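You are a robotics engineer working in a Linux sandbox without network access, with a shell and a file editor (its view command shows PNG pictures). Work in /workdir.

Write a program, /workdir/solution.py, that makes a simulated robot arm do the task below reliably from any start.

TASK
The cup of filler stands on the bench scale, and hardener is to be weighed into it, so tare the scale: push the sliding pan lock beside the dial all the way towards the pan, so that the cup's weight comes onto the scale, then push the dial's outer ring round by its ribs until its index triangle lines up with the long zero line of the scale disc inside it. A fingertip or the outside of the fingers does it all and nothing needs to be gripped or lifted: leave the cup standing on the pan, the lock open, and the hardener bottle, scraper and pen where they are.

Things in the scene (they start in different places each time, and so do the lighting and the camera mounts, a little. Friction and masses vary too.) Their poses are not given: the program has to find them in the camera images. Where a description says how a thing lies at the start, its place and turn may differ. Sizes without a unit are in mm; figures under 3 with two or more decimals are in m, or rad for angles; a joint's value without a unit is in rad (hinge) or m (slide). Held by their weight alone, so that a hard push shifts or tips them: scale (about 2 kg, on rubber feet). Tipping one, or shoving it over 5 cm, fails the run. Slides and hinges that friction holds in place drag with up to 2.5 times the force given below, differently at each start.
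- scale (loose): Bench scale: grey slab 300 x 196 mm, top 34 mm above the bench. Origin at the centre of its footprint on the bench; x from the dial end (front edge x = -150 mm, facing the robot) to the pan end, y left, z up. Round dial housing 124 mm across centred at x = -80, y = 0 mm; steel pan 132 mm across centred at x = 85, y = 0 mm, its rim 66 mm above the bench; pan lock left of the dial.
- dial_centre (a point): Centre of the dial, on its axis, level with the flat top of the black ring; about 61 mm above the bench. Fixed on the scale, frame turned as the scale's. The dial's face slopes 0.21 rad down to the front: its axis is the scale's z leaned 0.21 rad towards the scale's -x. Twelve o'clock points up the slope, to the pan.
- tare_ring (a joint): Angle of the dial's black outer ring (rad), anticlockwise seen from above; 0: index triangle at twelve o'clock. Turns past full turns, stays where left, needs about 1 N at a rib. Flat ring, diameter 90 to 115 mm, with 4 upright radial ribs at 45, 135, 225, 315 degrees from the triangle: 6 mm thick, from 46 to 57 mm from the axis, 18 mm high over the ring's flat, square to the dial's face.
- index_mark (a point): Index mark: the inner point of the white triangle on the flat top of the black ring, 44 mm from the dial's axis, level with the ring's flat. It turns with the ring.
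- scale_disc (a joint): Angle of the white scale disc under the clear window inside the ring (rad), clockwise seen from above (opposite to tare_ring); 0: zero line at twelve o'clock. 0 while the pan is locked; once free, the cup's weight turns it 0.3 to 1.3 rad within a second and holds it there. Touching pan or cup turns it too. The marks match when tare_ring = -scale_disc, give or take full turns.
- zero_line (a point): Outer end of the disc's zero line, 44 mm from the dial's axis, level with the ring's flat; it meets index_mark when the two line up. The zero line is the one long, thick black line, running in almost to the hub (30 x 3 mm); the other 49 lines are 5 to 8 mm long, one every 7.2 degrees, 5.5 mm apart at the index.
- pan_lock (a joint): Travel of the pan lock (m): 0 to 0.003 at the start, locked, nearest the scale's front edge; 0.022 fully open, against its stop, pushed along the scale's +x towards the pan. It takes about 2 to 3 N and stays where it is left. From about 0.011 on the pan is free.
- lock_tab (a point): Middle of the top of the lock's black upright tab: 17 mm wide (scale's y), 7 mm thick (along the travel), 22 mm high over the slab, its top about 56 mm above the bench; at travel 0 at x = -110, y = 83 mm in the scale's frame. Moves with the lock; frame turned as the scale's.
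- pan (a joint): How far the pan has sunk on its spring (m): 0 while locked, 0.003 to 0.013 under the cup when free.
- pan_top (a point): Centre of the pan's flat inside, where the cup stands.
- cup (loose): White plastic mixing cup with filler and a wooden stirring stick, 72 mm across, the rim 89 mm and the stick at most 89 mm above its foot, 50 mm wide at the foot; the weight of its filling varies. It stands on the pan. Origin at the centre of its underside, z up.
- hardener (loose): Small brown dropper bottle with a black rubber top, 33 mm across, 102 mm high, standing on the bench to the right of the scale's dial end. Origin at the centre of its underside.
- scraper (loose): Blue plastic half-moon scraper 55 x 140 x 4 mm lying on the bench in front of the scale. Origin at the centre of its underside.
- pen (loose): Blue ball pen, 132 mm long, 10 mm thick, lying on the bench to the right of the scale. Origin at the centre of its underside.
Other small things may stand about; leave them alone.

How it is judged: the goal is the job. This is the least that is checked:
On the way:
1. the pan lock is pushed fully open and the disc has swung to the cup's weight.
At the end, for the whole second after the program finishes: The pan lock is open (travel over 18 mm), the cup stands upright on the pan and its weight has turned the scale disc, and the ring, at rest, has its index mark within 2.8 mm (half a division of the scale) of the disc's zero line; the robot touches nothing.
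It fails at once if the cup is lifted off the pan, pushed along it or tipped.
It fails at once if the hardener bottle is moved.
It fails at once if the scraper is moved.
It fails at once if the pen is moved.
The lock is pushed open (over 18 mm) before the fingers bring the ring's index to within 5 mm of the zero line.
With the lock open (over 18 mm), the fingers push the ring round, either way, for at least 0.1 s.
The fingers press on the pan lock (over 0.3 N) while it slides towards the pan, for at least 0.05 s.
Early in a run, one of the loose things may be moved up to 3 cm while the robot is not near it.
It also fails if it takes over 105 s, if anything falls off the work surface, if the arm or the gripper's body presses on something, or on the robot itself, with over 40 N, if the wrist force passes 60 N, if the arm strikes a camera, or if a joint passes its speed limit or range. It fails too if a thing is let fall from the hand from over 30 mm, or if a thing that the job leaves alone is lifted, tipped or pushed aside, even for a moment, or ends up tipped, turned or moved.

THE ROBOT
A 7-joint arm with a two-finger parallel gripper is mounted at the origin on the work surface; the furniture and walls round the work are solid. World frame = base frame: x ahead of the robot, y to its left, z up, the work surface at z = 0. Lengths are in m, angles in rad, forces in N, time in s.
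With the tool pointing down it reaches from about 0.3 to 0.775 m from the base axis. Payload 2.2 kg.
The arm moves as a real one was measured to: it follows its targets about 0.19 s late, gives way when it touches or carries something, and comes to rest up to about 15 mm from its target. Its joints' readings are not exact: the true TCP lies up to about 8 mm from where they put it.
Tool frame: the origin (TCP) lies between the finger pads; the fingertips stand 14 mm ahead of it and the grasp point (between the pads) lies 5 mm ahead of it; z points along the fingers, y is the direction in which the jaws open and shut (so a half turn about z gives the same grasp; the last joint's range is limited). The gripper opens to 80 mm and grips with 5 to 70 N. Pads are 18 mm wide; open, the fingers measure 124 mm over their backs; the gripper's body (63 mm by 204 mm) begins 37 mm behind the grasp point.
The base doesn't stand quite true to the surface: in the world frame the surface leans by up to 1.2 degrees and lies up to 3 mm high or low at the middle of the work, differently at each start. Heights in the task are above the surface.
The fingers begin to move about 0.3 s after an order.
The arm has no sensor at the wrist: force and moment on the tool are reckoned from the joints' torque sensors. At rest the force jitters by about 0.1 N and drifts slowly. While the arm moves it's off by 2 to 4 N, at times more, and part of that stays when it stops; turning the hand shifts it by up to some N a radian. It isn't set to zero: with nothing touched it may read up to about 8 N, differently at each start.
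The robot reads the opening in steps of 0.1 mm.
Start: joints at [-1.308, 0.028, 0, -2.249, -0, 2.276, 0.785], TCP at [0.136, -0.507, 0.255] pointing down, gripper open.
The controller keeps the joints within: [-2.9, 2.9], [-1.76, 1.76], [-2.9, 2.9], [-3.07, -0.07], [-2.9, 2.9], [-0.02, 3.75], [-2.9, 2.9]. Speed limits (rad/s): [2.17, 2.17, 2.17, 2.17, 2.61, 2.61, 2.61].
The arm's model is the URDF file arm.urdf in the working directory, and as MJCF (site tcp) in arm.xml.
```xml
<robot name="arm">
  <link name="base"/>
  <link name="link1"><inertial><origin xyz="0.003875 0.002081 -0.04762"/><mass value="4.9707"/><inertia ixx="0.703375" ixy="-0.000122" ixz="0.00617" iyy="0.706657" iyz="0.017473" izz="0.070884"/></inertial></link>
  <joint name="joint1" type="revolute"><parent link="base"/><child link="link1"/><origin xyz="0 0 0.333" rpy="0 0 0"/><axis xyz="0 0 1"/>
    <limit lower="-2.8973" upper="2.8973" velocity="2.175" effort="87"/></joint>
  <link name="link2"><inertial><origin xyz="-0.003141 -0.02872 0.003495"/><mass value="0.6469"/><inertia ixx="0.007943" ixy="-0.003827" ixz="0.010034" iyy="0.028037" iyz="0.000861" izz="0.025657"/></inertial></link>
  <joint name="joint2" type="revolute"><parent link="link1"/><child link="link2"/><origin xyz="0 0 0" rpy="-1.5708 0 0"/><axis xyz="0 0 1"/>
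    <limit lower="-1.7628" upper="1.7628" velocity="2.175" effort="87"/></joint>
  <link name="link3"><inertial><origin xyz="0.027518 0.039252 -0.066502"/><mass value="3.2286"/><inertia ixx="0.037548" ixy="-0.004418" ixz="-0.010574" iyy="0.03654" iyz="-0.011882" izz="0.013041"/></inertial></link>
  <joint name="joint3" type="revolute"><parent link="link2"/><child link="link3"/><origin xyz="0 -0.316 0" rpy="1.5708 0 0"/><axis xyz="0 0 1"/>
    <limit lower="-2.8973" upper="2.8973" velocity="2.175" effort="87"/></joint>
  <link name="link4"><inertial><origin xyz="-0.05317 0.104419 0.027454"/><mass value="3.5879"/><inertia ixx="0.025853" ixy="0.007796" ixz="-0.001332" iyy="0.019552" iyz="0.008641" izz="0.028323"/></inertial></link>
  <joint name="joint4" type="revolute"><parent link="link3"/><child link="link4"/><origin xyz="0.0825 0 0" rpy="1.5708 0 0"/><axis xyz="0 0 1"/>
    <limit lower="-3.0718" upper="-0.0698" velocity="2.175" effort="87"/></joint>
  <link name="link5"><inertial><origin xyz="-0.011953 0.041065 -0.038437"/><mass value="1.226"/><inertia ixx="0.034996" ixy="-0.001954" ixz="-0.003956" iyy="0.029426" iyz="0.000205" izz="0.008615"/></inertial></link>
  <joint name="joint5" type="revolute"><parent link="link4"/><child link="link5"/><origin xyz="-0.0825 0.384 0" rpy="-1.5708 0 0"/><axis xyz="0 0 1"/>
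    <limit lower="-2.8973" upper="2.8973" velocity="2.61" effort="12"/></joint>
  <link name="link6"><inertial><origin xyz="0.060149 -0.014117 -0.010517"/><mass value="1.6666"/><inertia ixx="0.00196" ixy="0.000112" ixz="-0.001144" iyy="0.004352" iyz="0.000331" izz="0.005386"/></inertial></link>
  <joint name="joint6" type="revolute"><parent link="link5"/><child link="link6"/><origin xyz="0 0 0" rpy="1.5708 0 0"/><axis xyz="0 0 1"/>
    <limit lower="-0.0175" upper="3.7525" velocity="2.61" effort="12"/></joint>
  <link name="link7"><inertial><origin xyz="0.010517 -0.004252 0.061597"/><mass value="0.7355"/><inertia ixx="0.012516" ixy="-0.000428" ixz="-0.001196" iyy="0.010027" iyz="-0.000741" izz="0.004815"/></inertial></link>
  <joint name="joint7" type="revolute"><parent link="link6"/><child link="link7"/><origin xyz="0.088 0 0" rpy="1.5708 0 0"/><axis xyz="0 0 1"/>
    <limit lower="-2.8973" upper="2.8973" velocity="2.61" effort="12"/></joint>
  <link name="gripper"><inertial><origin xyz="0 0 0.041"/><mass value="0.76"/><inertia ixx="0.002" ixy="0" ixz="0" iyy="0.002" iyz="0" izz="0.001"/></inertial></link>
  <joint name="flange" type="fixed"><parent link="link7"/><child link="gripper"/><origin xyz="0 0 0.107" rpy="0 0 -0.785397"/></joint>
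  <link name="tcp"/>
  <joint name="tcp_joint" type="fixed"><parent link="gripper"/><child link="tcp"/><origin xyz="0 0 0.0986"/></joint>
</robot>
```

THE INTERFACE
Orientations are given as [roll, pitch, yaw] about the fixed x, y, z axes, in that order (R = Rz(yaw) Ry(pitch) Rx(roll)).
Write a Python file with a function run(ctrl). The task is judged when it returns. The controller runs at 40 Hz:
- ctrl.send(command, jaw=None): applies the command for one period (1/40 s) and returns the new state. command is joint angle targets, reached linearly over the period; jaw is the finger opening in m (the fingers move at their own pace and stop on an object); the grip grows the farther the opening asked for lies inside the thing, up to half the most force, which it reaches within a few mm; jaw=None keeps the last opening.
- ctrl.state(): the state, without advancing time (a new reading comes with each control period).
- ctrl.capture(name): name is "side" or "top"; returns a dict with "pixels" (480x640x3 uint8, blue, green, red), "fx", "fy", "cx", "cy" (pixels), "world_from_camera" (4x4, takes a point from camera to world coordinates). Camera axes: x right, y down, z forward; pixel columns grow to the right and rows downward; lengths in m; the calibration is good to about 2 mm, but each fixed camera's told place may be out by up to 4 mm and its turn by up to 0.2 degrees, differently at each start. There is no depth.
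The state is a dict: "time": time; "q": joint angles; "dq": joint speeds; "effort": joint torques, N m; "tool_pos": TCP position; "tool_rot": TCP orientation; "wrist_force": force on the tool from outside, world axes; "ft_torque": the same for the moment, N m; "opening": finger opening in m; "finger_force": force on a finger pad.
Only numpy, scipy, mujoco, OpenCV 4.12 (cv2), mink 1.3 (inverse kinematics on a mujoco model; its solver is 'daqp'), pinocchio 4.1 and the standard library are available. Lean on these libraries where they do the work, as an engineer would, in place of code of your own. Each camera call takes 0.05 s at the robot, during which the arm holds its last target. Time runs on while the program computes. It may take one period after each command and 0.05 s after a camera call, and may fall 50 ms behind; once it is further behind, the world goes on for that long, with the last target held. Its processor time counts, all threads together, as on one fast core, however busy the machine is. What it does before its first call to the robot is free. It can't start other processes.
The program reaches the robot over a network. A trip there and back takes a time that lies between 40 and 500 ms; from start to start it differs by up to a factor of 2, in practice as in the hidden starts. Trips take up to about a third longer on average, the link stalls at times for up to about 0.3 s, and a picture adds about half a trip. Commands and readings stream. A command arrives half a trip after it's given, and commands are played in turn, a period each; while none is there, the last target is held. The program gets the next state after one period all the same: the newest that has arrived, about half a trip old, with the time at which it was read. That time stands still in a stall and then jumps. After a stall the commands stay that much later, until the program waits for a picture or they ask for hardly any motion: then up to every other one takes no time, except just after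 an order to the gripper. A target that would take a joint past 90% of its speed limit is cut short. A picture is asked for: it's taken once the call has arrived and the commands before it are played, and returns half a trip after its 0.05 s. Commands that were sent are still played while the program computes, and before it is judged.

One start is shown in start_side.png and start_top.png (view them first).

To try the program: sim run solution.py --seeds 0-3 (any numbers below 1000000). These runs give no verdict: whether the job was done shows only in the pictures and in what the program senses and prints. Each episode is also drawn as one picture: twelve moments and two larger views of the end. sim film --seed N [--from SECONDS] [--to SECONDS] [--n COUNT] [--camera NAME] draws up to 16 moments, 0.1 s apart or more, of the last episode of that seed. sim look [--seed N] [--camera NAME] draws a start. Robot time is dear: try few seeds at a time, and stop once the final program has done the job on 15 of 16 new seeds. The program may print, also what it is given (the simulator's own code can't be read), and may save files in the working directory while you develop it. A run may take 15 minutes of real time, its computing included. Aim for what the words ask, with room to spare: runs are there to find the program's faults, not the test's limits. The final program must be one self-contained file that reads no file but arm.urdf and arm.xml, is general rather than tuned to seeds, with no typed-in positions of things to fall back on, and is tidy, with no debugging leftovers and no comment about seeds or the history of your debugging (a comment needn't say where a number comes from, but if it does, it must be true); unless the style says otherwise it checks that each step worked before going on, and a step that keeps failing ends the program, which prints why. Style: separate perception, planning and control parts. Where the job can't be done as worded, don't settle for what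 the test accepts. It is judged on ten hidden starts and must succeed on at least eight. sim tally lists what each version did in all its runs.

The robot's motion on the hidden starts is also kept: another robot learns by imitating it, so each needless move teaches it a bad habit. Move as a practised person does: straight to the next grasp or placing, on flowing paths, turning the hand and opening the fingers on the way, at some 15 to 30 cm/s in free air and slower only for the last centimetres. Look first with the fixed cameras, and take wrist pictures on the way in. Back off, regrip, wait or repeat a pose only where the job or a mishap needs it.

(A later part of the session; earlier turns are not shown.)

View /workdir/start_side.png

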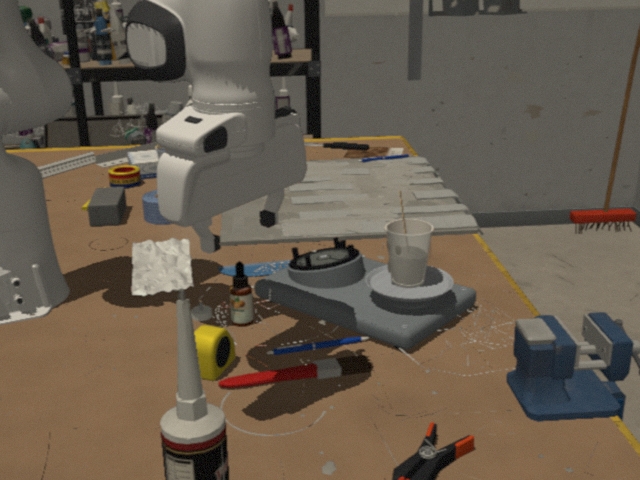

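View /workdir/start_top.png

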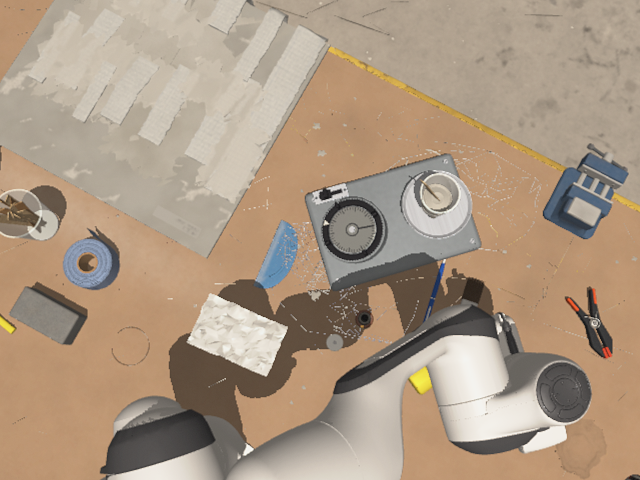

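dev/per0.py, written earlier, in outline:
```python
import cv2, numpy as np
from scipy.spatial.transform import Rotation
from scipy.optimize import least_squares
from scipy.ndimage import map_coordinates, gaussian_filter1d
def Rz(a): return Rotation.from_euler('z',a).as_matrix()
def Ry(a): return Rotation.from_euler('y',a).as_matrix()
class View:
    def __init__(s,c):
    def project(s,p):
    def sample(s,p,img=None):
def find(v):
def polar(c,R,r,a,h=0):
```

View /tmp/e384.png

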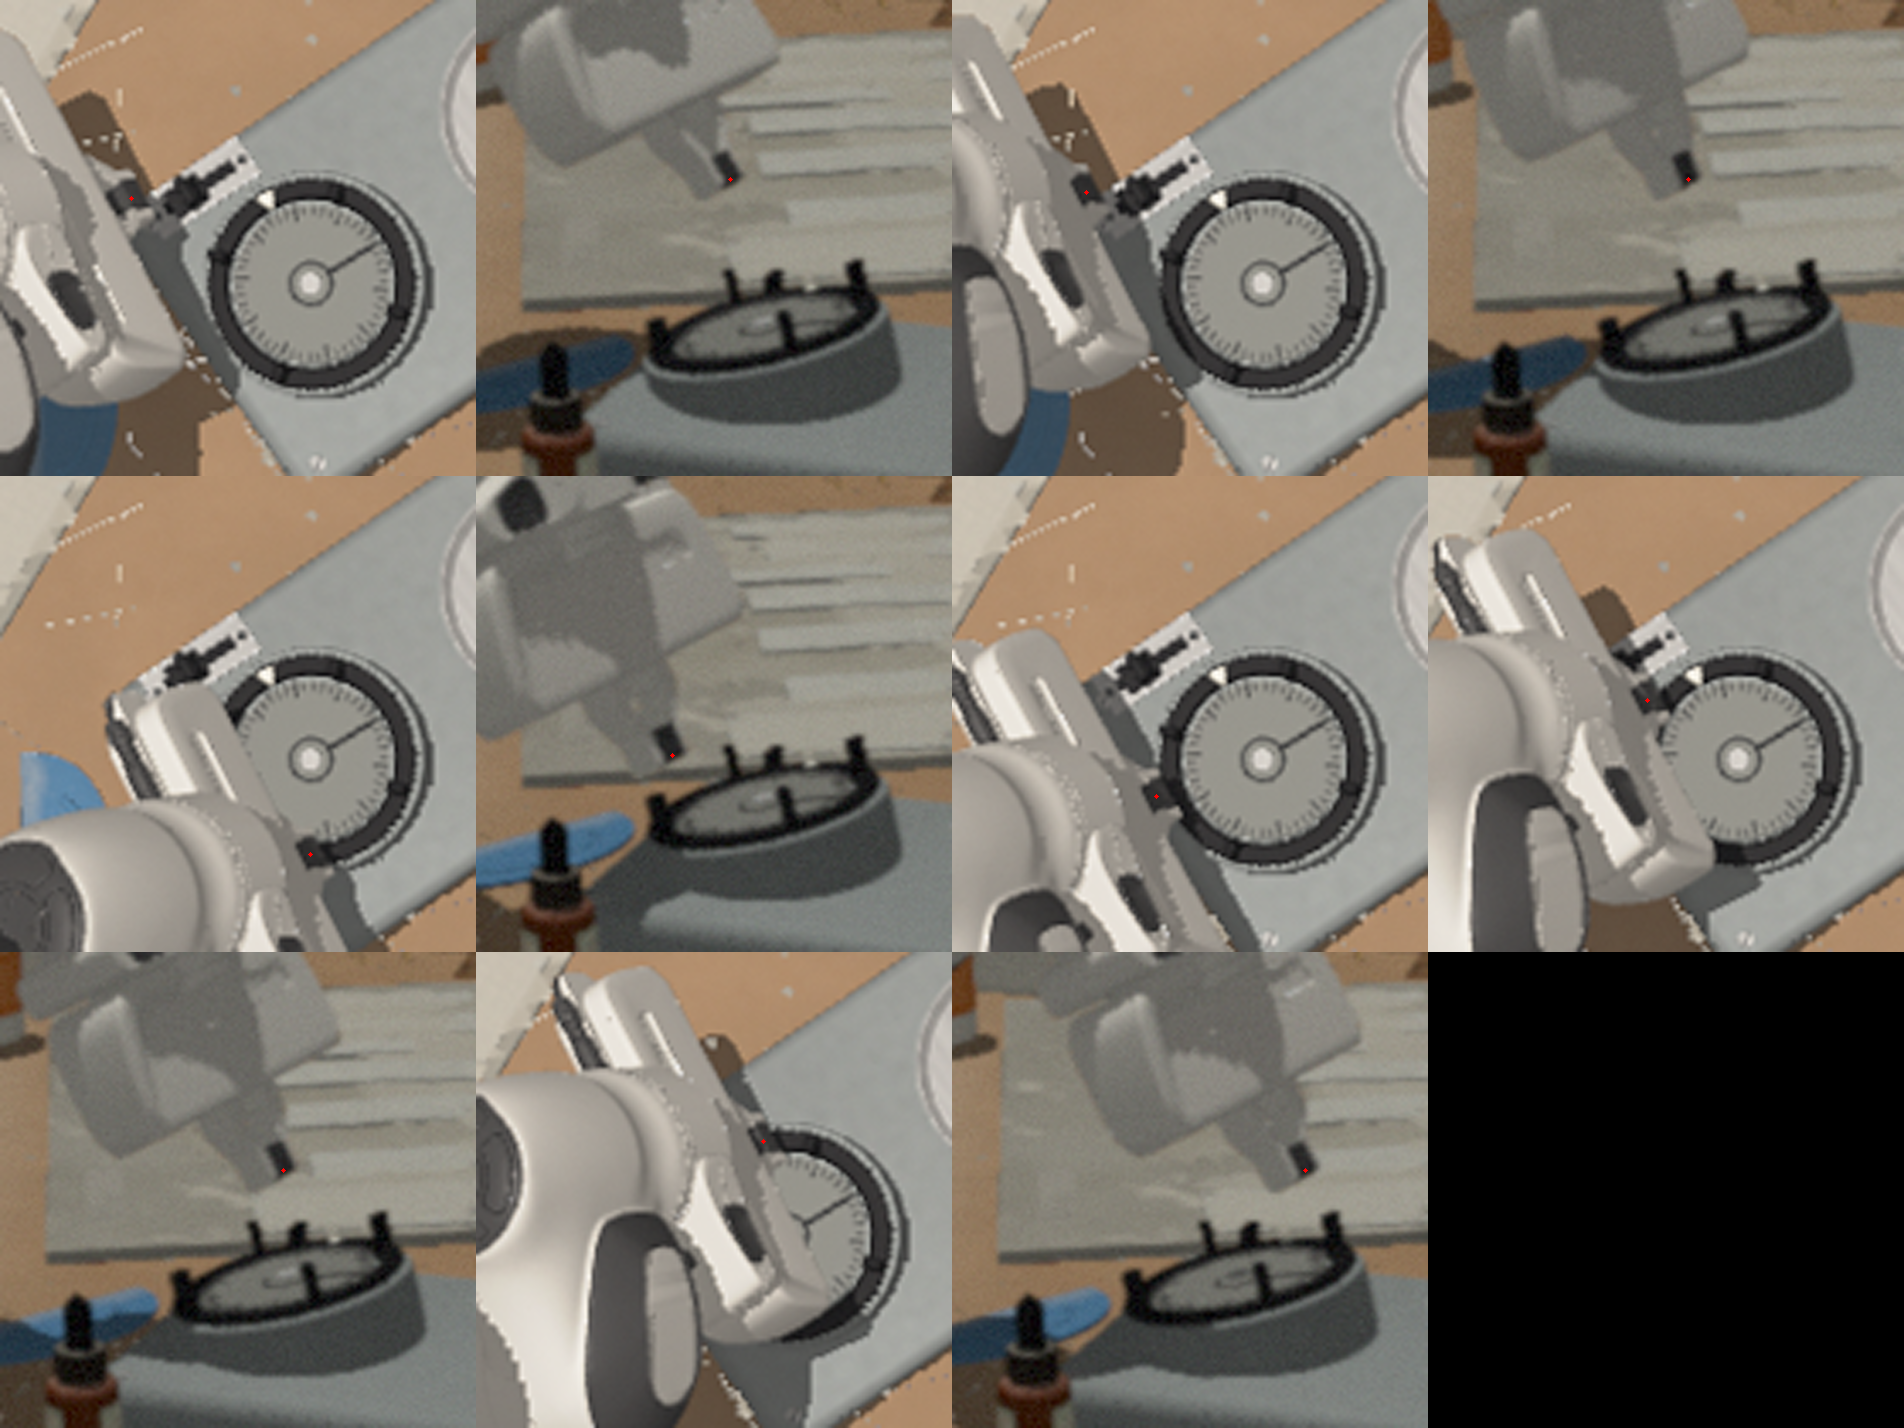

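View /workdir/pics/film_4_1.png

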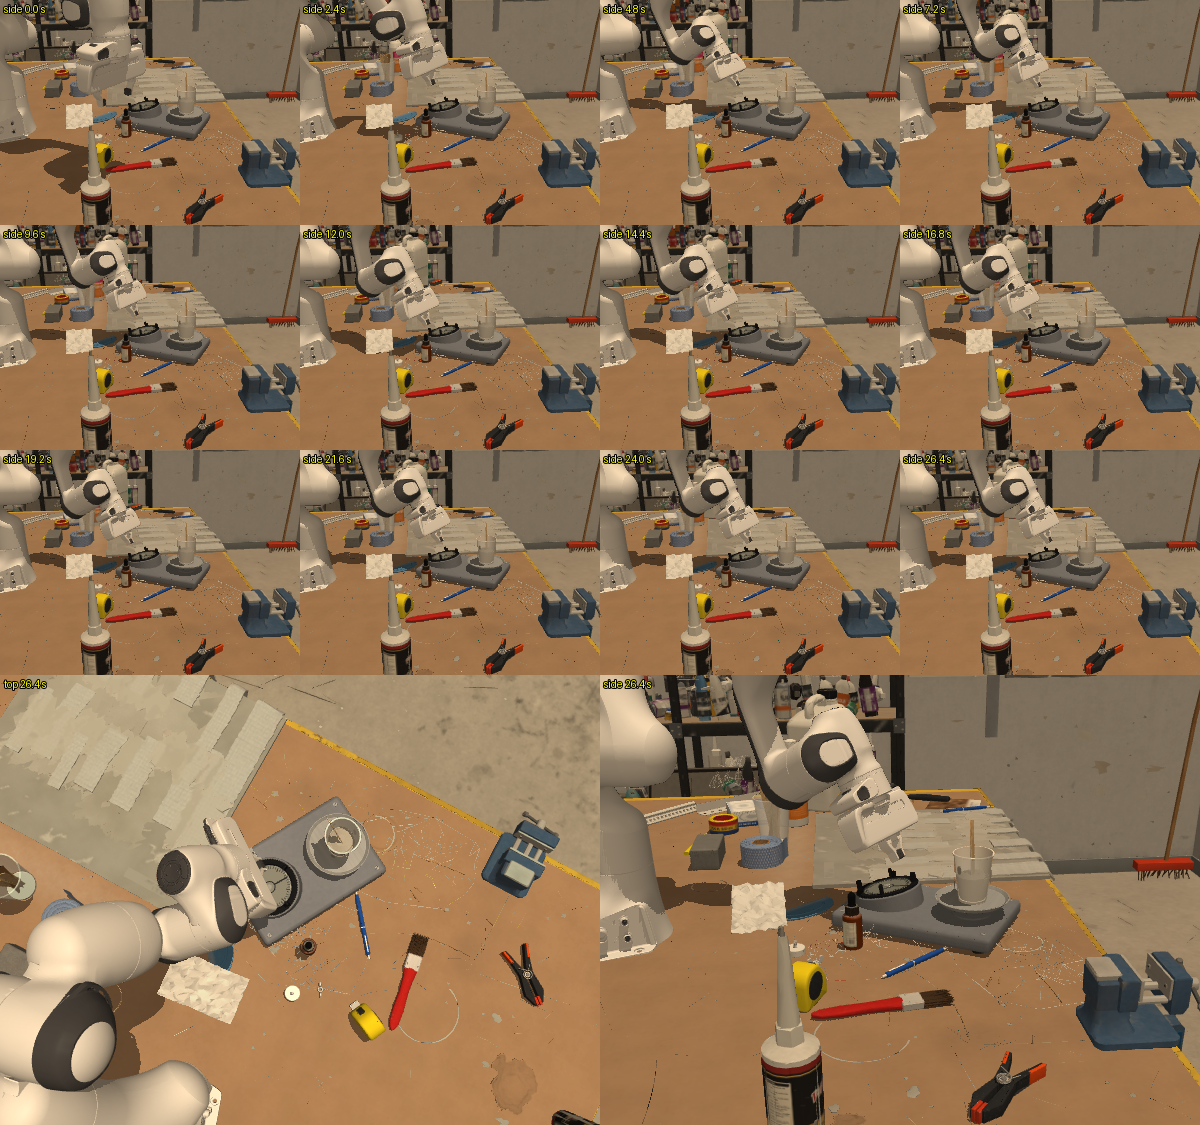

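```bash
cd /workdir; cat > dev/an2.py <<'E'
import pickle,numpy as np,mujoco
np.set_printoptions(precision=2,suppress=True,linewidth=200)
m=mujoco.MjModel.from_xml_path('arm.xml'); D=mujoco.MjData(m)
def jac(q):
    D.qpos[:]=q; mujoco.mj_forward(m,D); J=np.zeros((6,7)); mujoco.mj_jacSite(m,D,J[:3],J[3:],0); return J
for kx in (400,750):
  print(kx)
  for f in ['dev/e1_384.pkl','dev/e1_416.pkl']:
    d=pickle.load(open(f,'rb')); L=d['log']
    for i in (180,252,340,440,512,570,630,712,792):
        p,R,q,s=L[i]; J=jac(s['q']); K=np.diag([40,30,50,25,35,25,10.])+J.T@np.diag([kx]*3+[15]*3)@J
        print(i,K@(q-s['q']),np.sign(q-L[i-70][2]), q)
E
python3 dev/an2.py
python3 - <<'E'
import pickle,numpy as np,cv2,sys
sys.path.insert(0,'dev'); from per0 import *
ims=[]
for f in ['dev/e1_384.pkl','dev/e1_416.pkl']:
    d=pickle.load(open(f,'rb'))
    for n,i,c,s in d['caps'][2:6]:
        v=View(c); Rm=Rotation.from_euler('xyz',s['tool_rot']).as_matrix(); tip=s['tool_pos']+Rm[:,2]*0.014
        x,y=v.project(tip).astype(int)
        im=cv2.resize(v.px[y-24:y+16,x-20:x+20],None,fx=12,fy=12,interpolation=cv2.INTER_NEAREST)
        P=lambda p:tuple(((v.project(tip+Rm@p)-[x-20,y-24]+.5)*12).astype(int).tolist())
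        cv2.circle(im,P([0,0,0]),2,(0,0,255),-1)
        cv2.polylines(im,[np.array([P([0.009,a,b]) for a,b in((-.008,0),(.008,0),(.008,-.018),(-.008,-.018))])],True,(0,255,0))
        ims.append(im)
cv2.imwrite('/tmp/a.png',np.vstack([np.hstack(ims[:4]),np.hstack(ims[4:])]))
E
```

View /tmp/a.png

```text
400
180 [-0.39 -0.41 -0.23  1.85  1.16  1.32  0.29] [-1. -1.  1.  1.  1.  1.  1.] [-1.95 -0.6   1.85 -2.78 -0.26  3.29  2.15]
252 [-0.34  0.98  0.36  1.11 -0.71 -0.2  -0.3 ] [-1.  1.  1.  1. -1. -1. -1.] [-2.1  -0.36  1.9  -2.74 -0.33  3.14  2.04]
340 [-0.09 -0.35 -0.38  0.79 -0.64  1.3  -0.35] [-1. -1. -1. -1. -1.  1. -1.] [-2.34 -0.44  1.79 -2.93 -0.46  3.48  1.87]
440 [ 0.41 -0.4  -0.1   1.25  1.16 -0.18  0.29] [ 1. -1.  1.  1.  1. -1.  1.] [-2.13 -0.46  1.82 -2.91 -0.35  3.39  1.99]
512 [ 0.2  -0.31 -0.07  1.32  1.15 -0.17  0.29] [-1.  1.  1.  1.  1. -1.  1.] [-2.14 -0.46  1.84 -2.89 -0.35  3.37  2.  ]
570 [-0.03 -0.3  -0.07  1.33  1.15 -0.18  0.29] [-1.  1.  1.  1.  1. -1.  1.] [-2.14 -0.46  1.85 -2.88 -0.35  3.36  2.  ]
630 [-0.18 -0.3  -0.07  1.35  1.15 -0.18  0.29] [-1.  1.  1.  1.  1. -1.  1.] [-2.14 -0.46  1.85 -2.87 -0.35  3.36  2.01]
712 [-0.73  0.39  0.09  1.33  0.24 -0.18 -0.04] [-1.  1.  1.  1. -1. -1. -1.] [-2.26 -0.44  1.94 -2.76 -0.37  3.28  2.  ]
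792 [-0.44  1.52  0.29  1.49 -0.72 -0.13 -0.34] [-1.  1.  1.  1. -1. -1. -1.] [-2.44 -0.41  2.03 -2.68 -0.41  3.25  1.95]
180 [-0.41 -0.26 -0.18  1.88  1.06  1.21  0.29] [-1. -1.  1.  1.  1.  1.  1.] [-1.96 -0.59  1.9  -2.65 -0.41  3.12  2.37]
252 [-0.31  1.17  0.36  1.08  0.55 -0.27 -0.29] [-1.  1.  1.  1. -1. -1. -1.] [-2.18 -0.36  2.04 -2.62 -0.41  3.01  2.22]
340 [-0.35 -0.51 -1.45  0.86 -0.63  1.17 -0.35] [-1. -1. -1. -1. -1.  1. -1.] [-2.17 -0.46  1.75 -2.87 -0.54  3.36  2.13]
440 [-0.51 -0.34 -0.12  1.27  1.11 -0.28  0.29] [ 1.  1.  1.  1.  1. -1.  1.] [-2.05 -0.47  1.84 -2.81 -0.47  3.24  2.24]
512 [-0.89 -0.19 -0.03  1.36  1.09 -0.27  0.29] [-1.  1.  1.  1.  1. -1.  1.] [-2.07 -0.46  1.86 -2.79 -0.46  3.22  2.25]
570 [-0.88 -0.1  -0.02  1.36  1.09 -0.27  0.29] [-1.  1.  1.  1.  1. -1.  1.] [-2.08 -0.46  1.87 -2.78 -0.46  3.22  2.25]
630 [-0.87 -0.05 -0.01  1.38  1.08 -0.26  0.29] [-1.  1.  1.  1.  1. -1. -1.] [-2.09 -0.46  1.88 -2.77 -0.46  3.21  2.25]
712 [-0.62  0.75  0.13  1.4   0.65 -0.25 -0.33] [-1.  1.  1.  1. -1. -1. -1.] [-2.24 -0.44  2.   -2.66 -0.46  3.15  2.21]
792 [-0.49  1.57  0.23  1.51  0.18 -0.2  -0.33] [-1.  1.  1.  1. -1. -1. -1.] [-2.41 -0.42  2.08 -2.59 -0.47  3.13  2.14]
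750
180 [-0.37 -0.34 -0.63  3.04  1.31  1.66  0.29] [-1. -1.  1.  1.  1.  1.  1.] [-1.95 -0.6   1.85 -2.78 -0.26  3.29  2.15]
252 [-0.23  1.16  0.27  1.91 -0.66  0.07 -0.3 ] [-1.  1.  1.  1. -1. -1. -1.] [-2.1  -0.36  1.9  -2.74 -0.33  3.14  2.04]
340 [-0.23 -0.35 -0.69  1.23 -0.51  1.42 -0.35] [-1. -1. -1. -1. -1.  1. -1.] [-2.34 -0.44  1.79 -2.93 -0.46  3.48  1.87]
440 [ 0.54 -0.26 -0.17  2.13  1.24  0.09  0.29] [ 1. -1.  1.  1.  1. -1.  1.] [-2.13 -0.46  1.82 -2.91 -0.35  3.39  1.99]
512 [ 0.3  -0.18 -0.18  2.25  1.24  0.1   0.29] [-1.  1.  1.  1.  1. -1.  1.] [-2.14 -0.46  1.84 -2.89 -0.35  3.37  2.  ]
570 [ 0.01 -0.2  -0.24  2.26  1.26  0.08  0.29] [-1.  1.  1.  1.  1. -1.  1.] [-2.14 -0.46  1.85 -2.88 -0.35  3.36  2.  ]
630 [-0.17 -0.22 -0.27  2.29  1.27  0.07  0.29] [-1.  1.  1.  1.  1. -1.  1.] [-2.14 -0.46  1.85 -2.87 -0.35  3.36  2.01]
712 [-0.81  0.51 -0.23  2.24  0.37  0.06 -0.04] [-1.  1.  1.  1. -1. -1. -1.] [-2.26 -0.44  1.94 -2.76 -0.37  3.28  2.  ]
792 [-0.32  1.95  0.03  2.6  -0.6   0.24 -0.34] [-1.  1.  1.  1. -1. -1. -1.] [-2.44 -0.41  2.03 -2.68 -0.41  3.25  1.95]
180 [-0.37 -0.12 -0.5   3.08  1.17  1.54  0.29] [-1. -1.  1.  1.  1.  1.  1.] [-1.96 -0.59  1.9  -2.65 -0.41  3.12  2.37]
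252 [-0.19  1.51  0.21  1.93  0.6   0.   -0.29] [-1.  1.  1.  1. -1. -1. -1.] [-2.18 -0.36  2.04 -2.62 -0.41  3.01  2.22]
340 [-0.82 -0.7  -2.18  1.39 -0.41  1.2  -0.35] [-1. -1. -1. -1. -1.  1. -1.] [-2.17 -0.46  1.75 -2.87 -0.54  3.36  2.13]
440 [-0.61 -0.32 -0.43  2.14  1.24 -0.08  0.29] [ 1.  1.  1.  1.  1. -1.  1.] [-2.05 -0.47  1.84 -2.81 -0.47  3.24  2.24]
512 [-1.06 -0.18 -0.41  2.27  1.24 -0.08  0.29] [-1.  1.  1.  1.  1. -1.  1.] [-2.07 -0.46  1.86 -2.79 -0.46  3.22  2.25]
570 [-1.02 -0.07 -0.37  2.3   1.23 -0.06  0.29] [-1.  1.  1.  1.  1. -1.  1.] [-2.08 -0.46  1.87 -2.78 -0.46  3.22  2.25]
630 [-1.   -0.01 -0.36  2.33  1.22 -0.05  0.29] [-1.  1.  1.  1.  1. -1. -1.] [-2.09 -0.46  1.88 -2.77 -0.46  3.21  2.25]
712 [-0.7   0.99 -0.27  2.43  0.78  0.02 -0.33] [-1.  1.  1.  1. -1. -1. -1.] [-2.24 -0.44  2.   -2.66 -0.46  3.15  2.21]
792 [-0.42  2.1  -0.14  2.7   0.3   0.15 -0.33] [-1.  1.  1.  1. -1. -1. -1.] [-2.41 -0.42  2.08 -2.59 -0.47  3.13  2.14]
```

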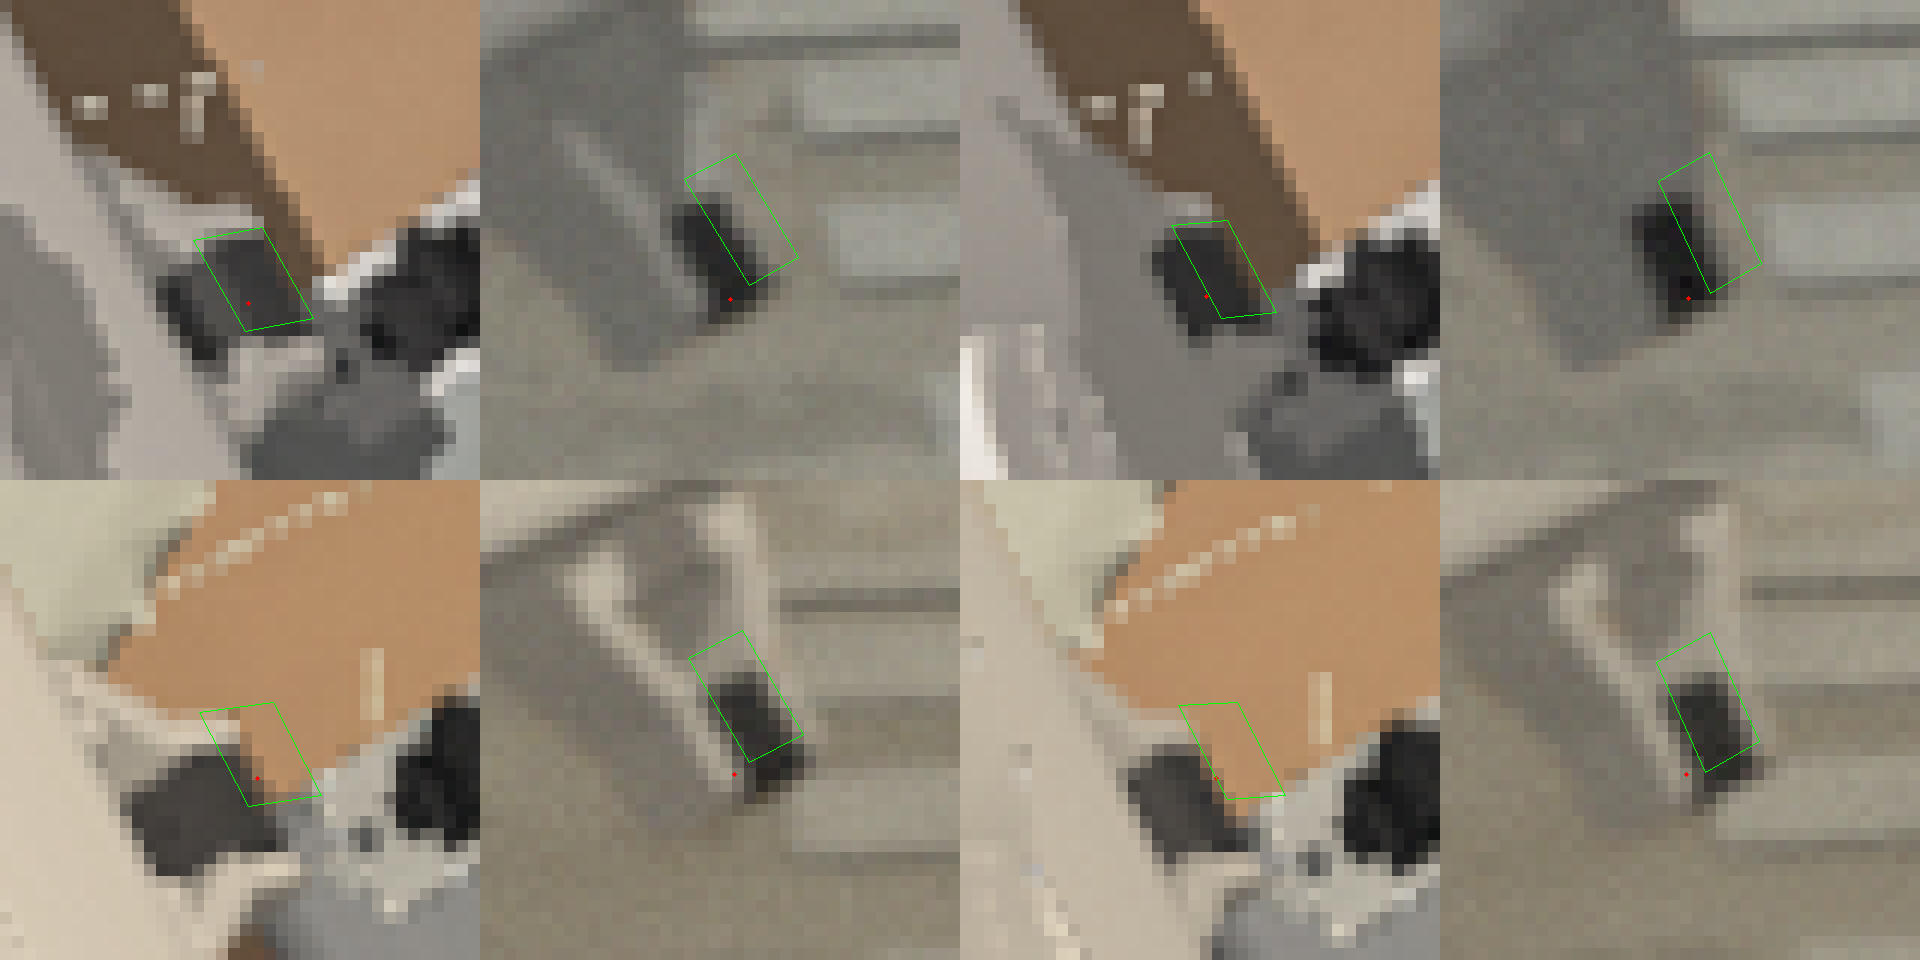

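```bash
cd /workdir; cat > dev/fit.py <<'E'
import pickle,numpy as np,mujoco,sys
from scipy.optimize import least_squares
from scipy.ndimage import gaussian_filter1d
np.set_printoptions(precision=2,suppress=True,linewidth=200)
m=mujoco.MjModel.from_xml_path('arm.xml'); D=mujoco.MjData(m)
def jac(q):
    D.qpos[:]=q; mujoco.mj_forward(m,D); J=np.zeros((6,7)); mujoco.mj_jacSite(m,D,J[:3],J[3:],0)
    M=np.zeros((7,7))
    for i in range(7): mujoco.mj_mulM(m,D,M[i],np.eye(7)[i])
    return J,M
S=[]
for n,f in enumerate(sys.argv[1:]):
    d=pickle.load(open(f,'rb')); L=d['log']; br=sorted({c[1] for c in d['caps']}|{len(L)})
    for a,b in zip(br[:-1],br[1:]):
        if b-a<20: continue
        t=np.array([l[3]['time'] for l in L[a:b]]); k=np.arange(b-a)/40; tc=k+np.median(t-k)
        qc=np.array([l[2] for l in L[a:b]]); q=np.array([l[3]['q'] for l in L[a:b]]); dq=np.array([l[3]['dq'] for l in L[a:b]])
        ddq=gaussian_filter1d(dq,1.5,axis=0,order=1)*40
        JM=[jac(x) for x in q]; S.append((n,t,tc,qc,q,dq,ddq,np.array([x[0] for x in JM]),np.array([x[1] for x in JM])))
N=len(sys.argv)-1
def res(p,raw=False):
    kx,kr,dx,dr=p[:4]; kq=np.array([40,30,50,25,35,25,10.]); dd=p[4:11]; f=p[11:18]; b=p[18:25]; dl=p[25:]
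    out=[]
    for n,t,tc,qc,q,dq,ddq,J,M in S:
        e=np.stack([np.interp(t,tc+dl[n],qc[:,j]) for j in range(7)],1)-q
        w=np.einsum('nij,nj->ni',J,e)*np.r_[[kx]*3,[kr]*3]-np.einsum('nij,nj->ni',J,dq)*np.r_[[dx]*3,[dr]*3]
        tau=kq*e-dd*dq+np.einsum('nij,ni->nj',J,w)-np.einsum('nij,nj->ni',M,ddq)
        out.append((tau-f*np.sign(dq)-b)*((np.abs(dq)>0.012)&(np.abs(dq).max(1,keepdims=True)<0.7)))
    o=np.vstack(out); return o if raw else o.ravel()
p0=np.r_[500,15,37,2,4,6,5,5,3,2,1,[.5]*7,[0]*7,[.25]*N]
r=least_squares(res,p0,loss='soft_l1',f_scale=0.1,x_scale=np.maximum(np.abs(p0),.3)); p=r.x
print('kx kr dx dr',p[:4],'\nd',p[4:11],'\nf',p[11:18],'\nb',p[18:25],'\ndelay',p[25:])
o=res(p,True); print([np.median(np.abs(o[:,j][o[:,j]!=0])).round(3) for j in range(7)])
E
python3 dev/fit.py dev/e1_384.pkl;python3 dev/fit.py dev/e1_416.pkl
```

```text
kx kr dx dr [277.65   7.86  21.45   2.01] 
d [5.66 6.75 6.64 6.48 3.1  1.63 1.32] 
f [0.58 0.73 0.71 0.4  0.86 0.68 0.23] 
b [-0.04  0.17 -0.51  0.68  0.15  0.44 -0.03] 
delay [0.23]
[np.float64(0.114), np.float64(0.16), np.float64(0.082), np.float64(0.035), np.float64(0.036), np.float64(0.028), np.float64(0.017)]
kx kr dx dr [252.04  10.48  17.88   2.03] 
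d [5.09 6.45 6.89 6.27 3.83 1.63 1.34] 
f [0.75 0.92 0.77 0.39 0.79 0.71 0.27] 
b [ 0.02  0.31 -0.54  0.64  0.17  0.37 -0.04] 
delay [0.3]
[np.float64(0.061), np.float64(0.115), np.float64(0.07), np.float64(0.042), np.float64(0.033), np.float64(0.026), np.float64(0.013)]
```

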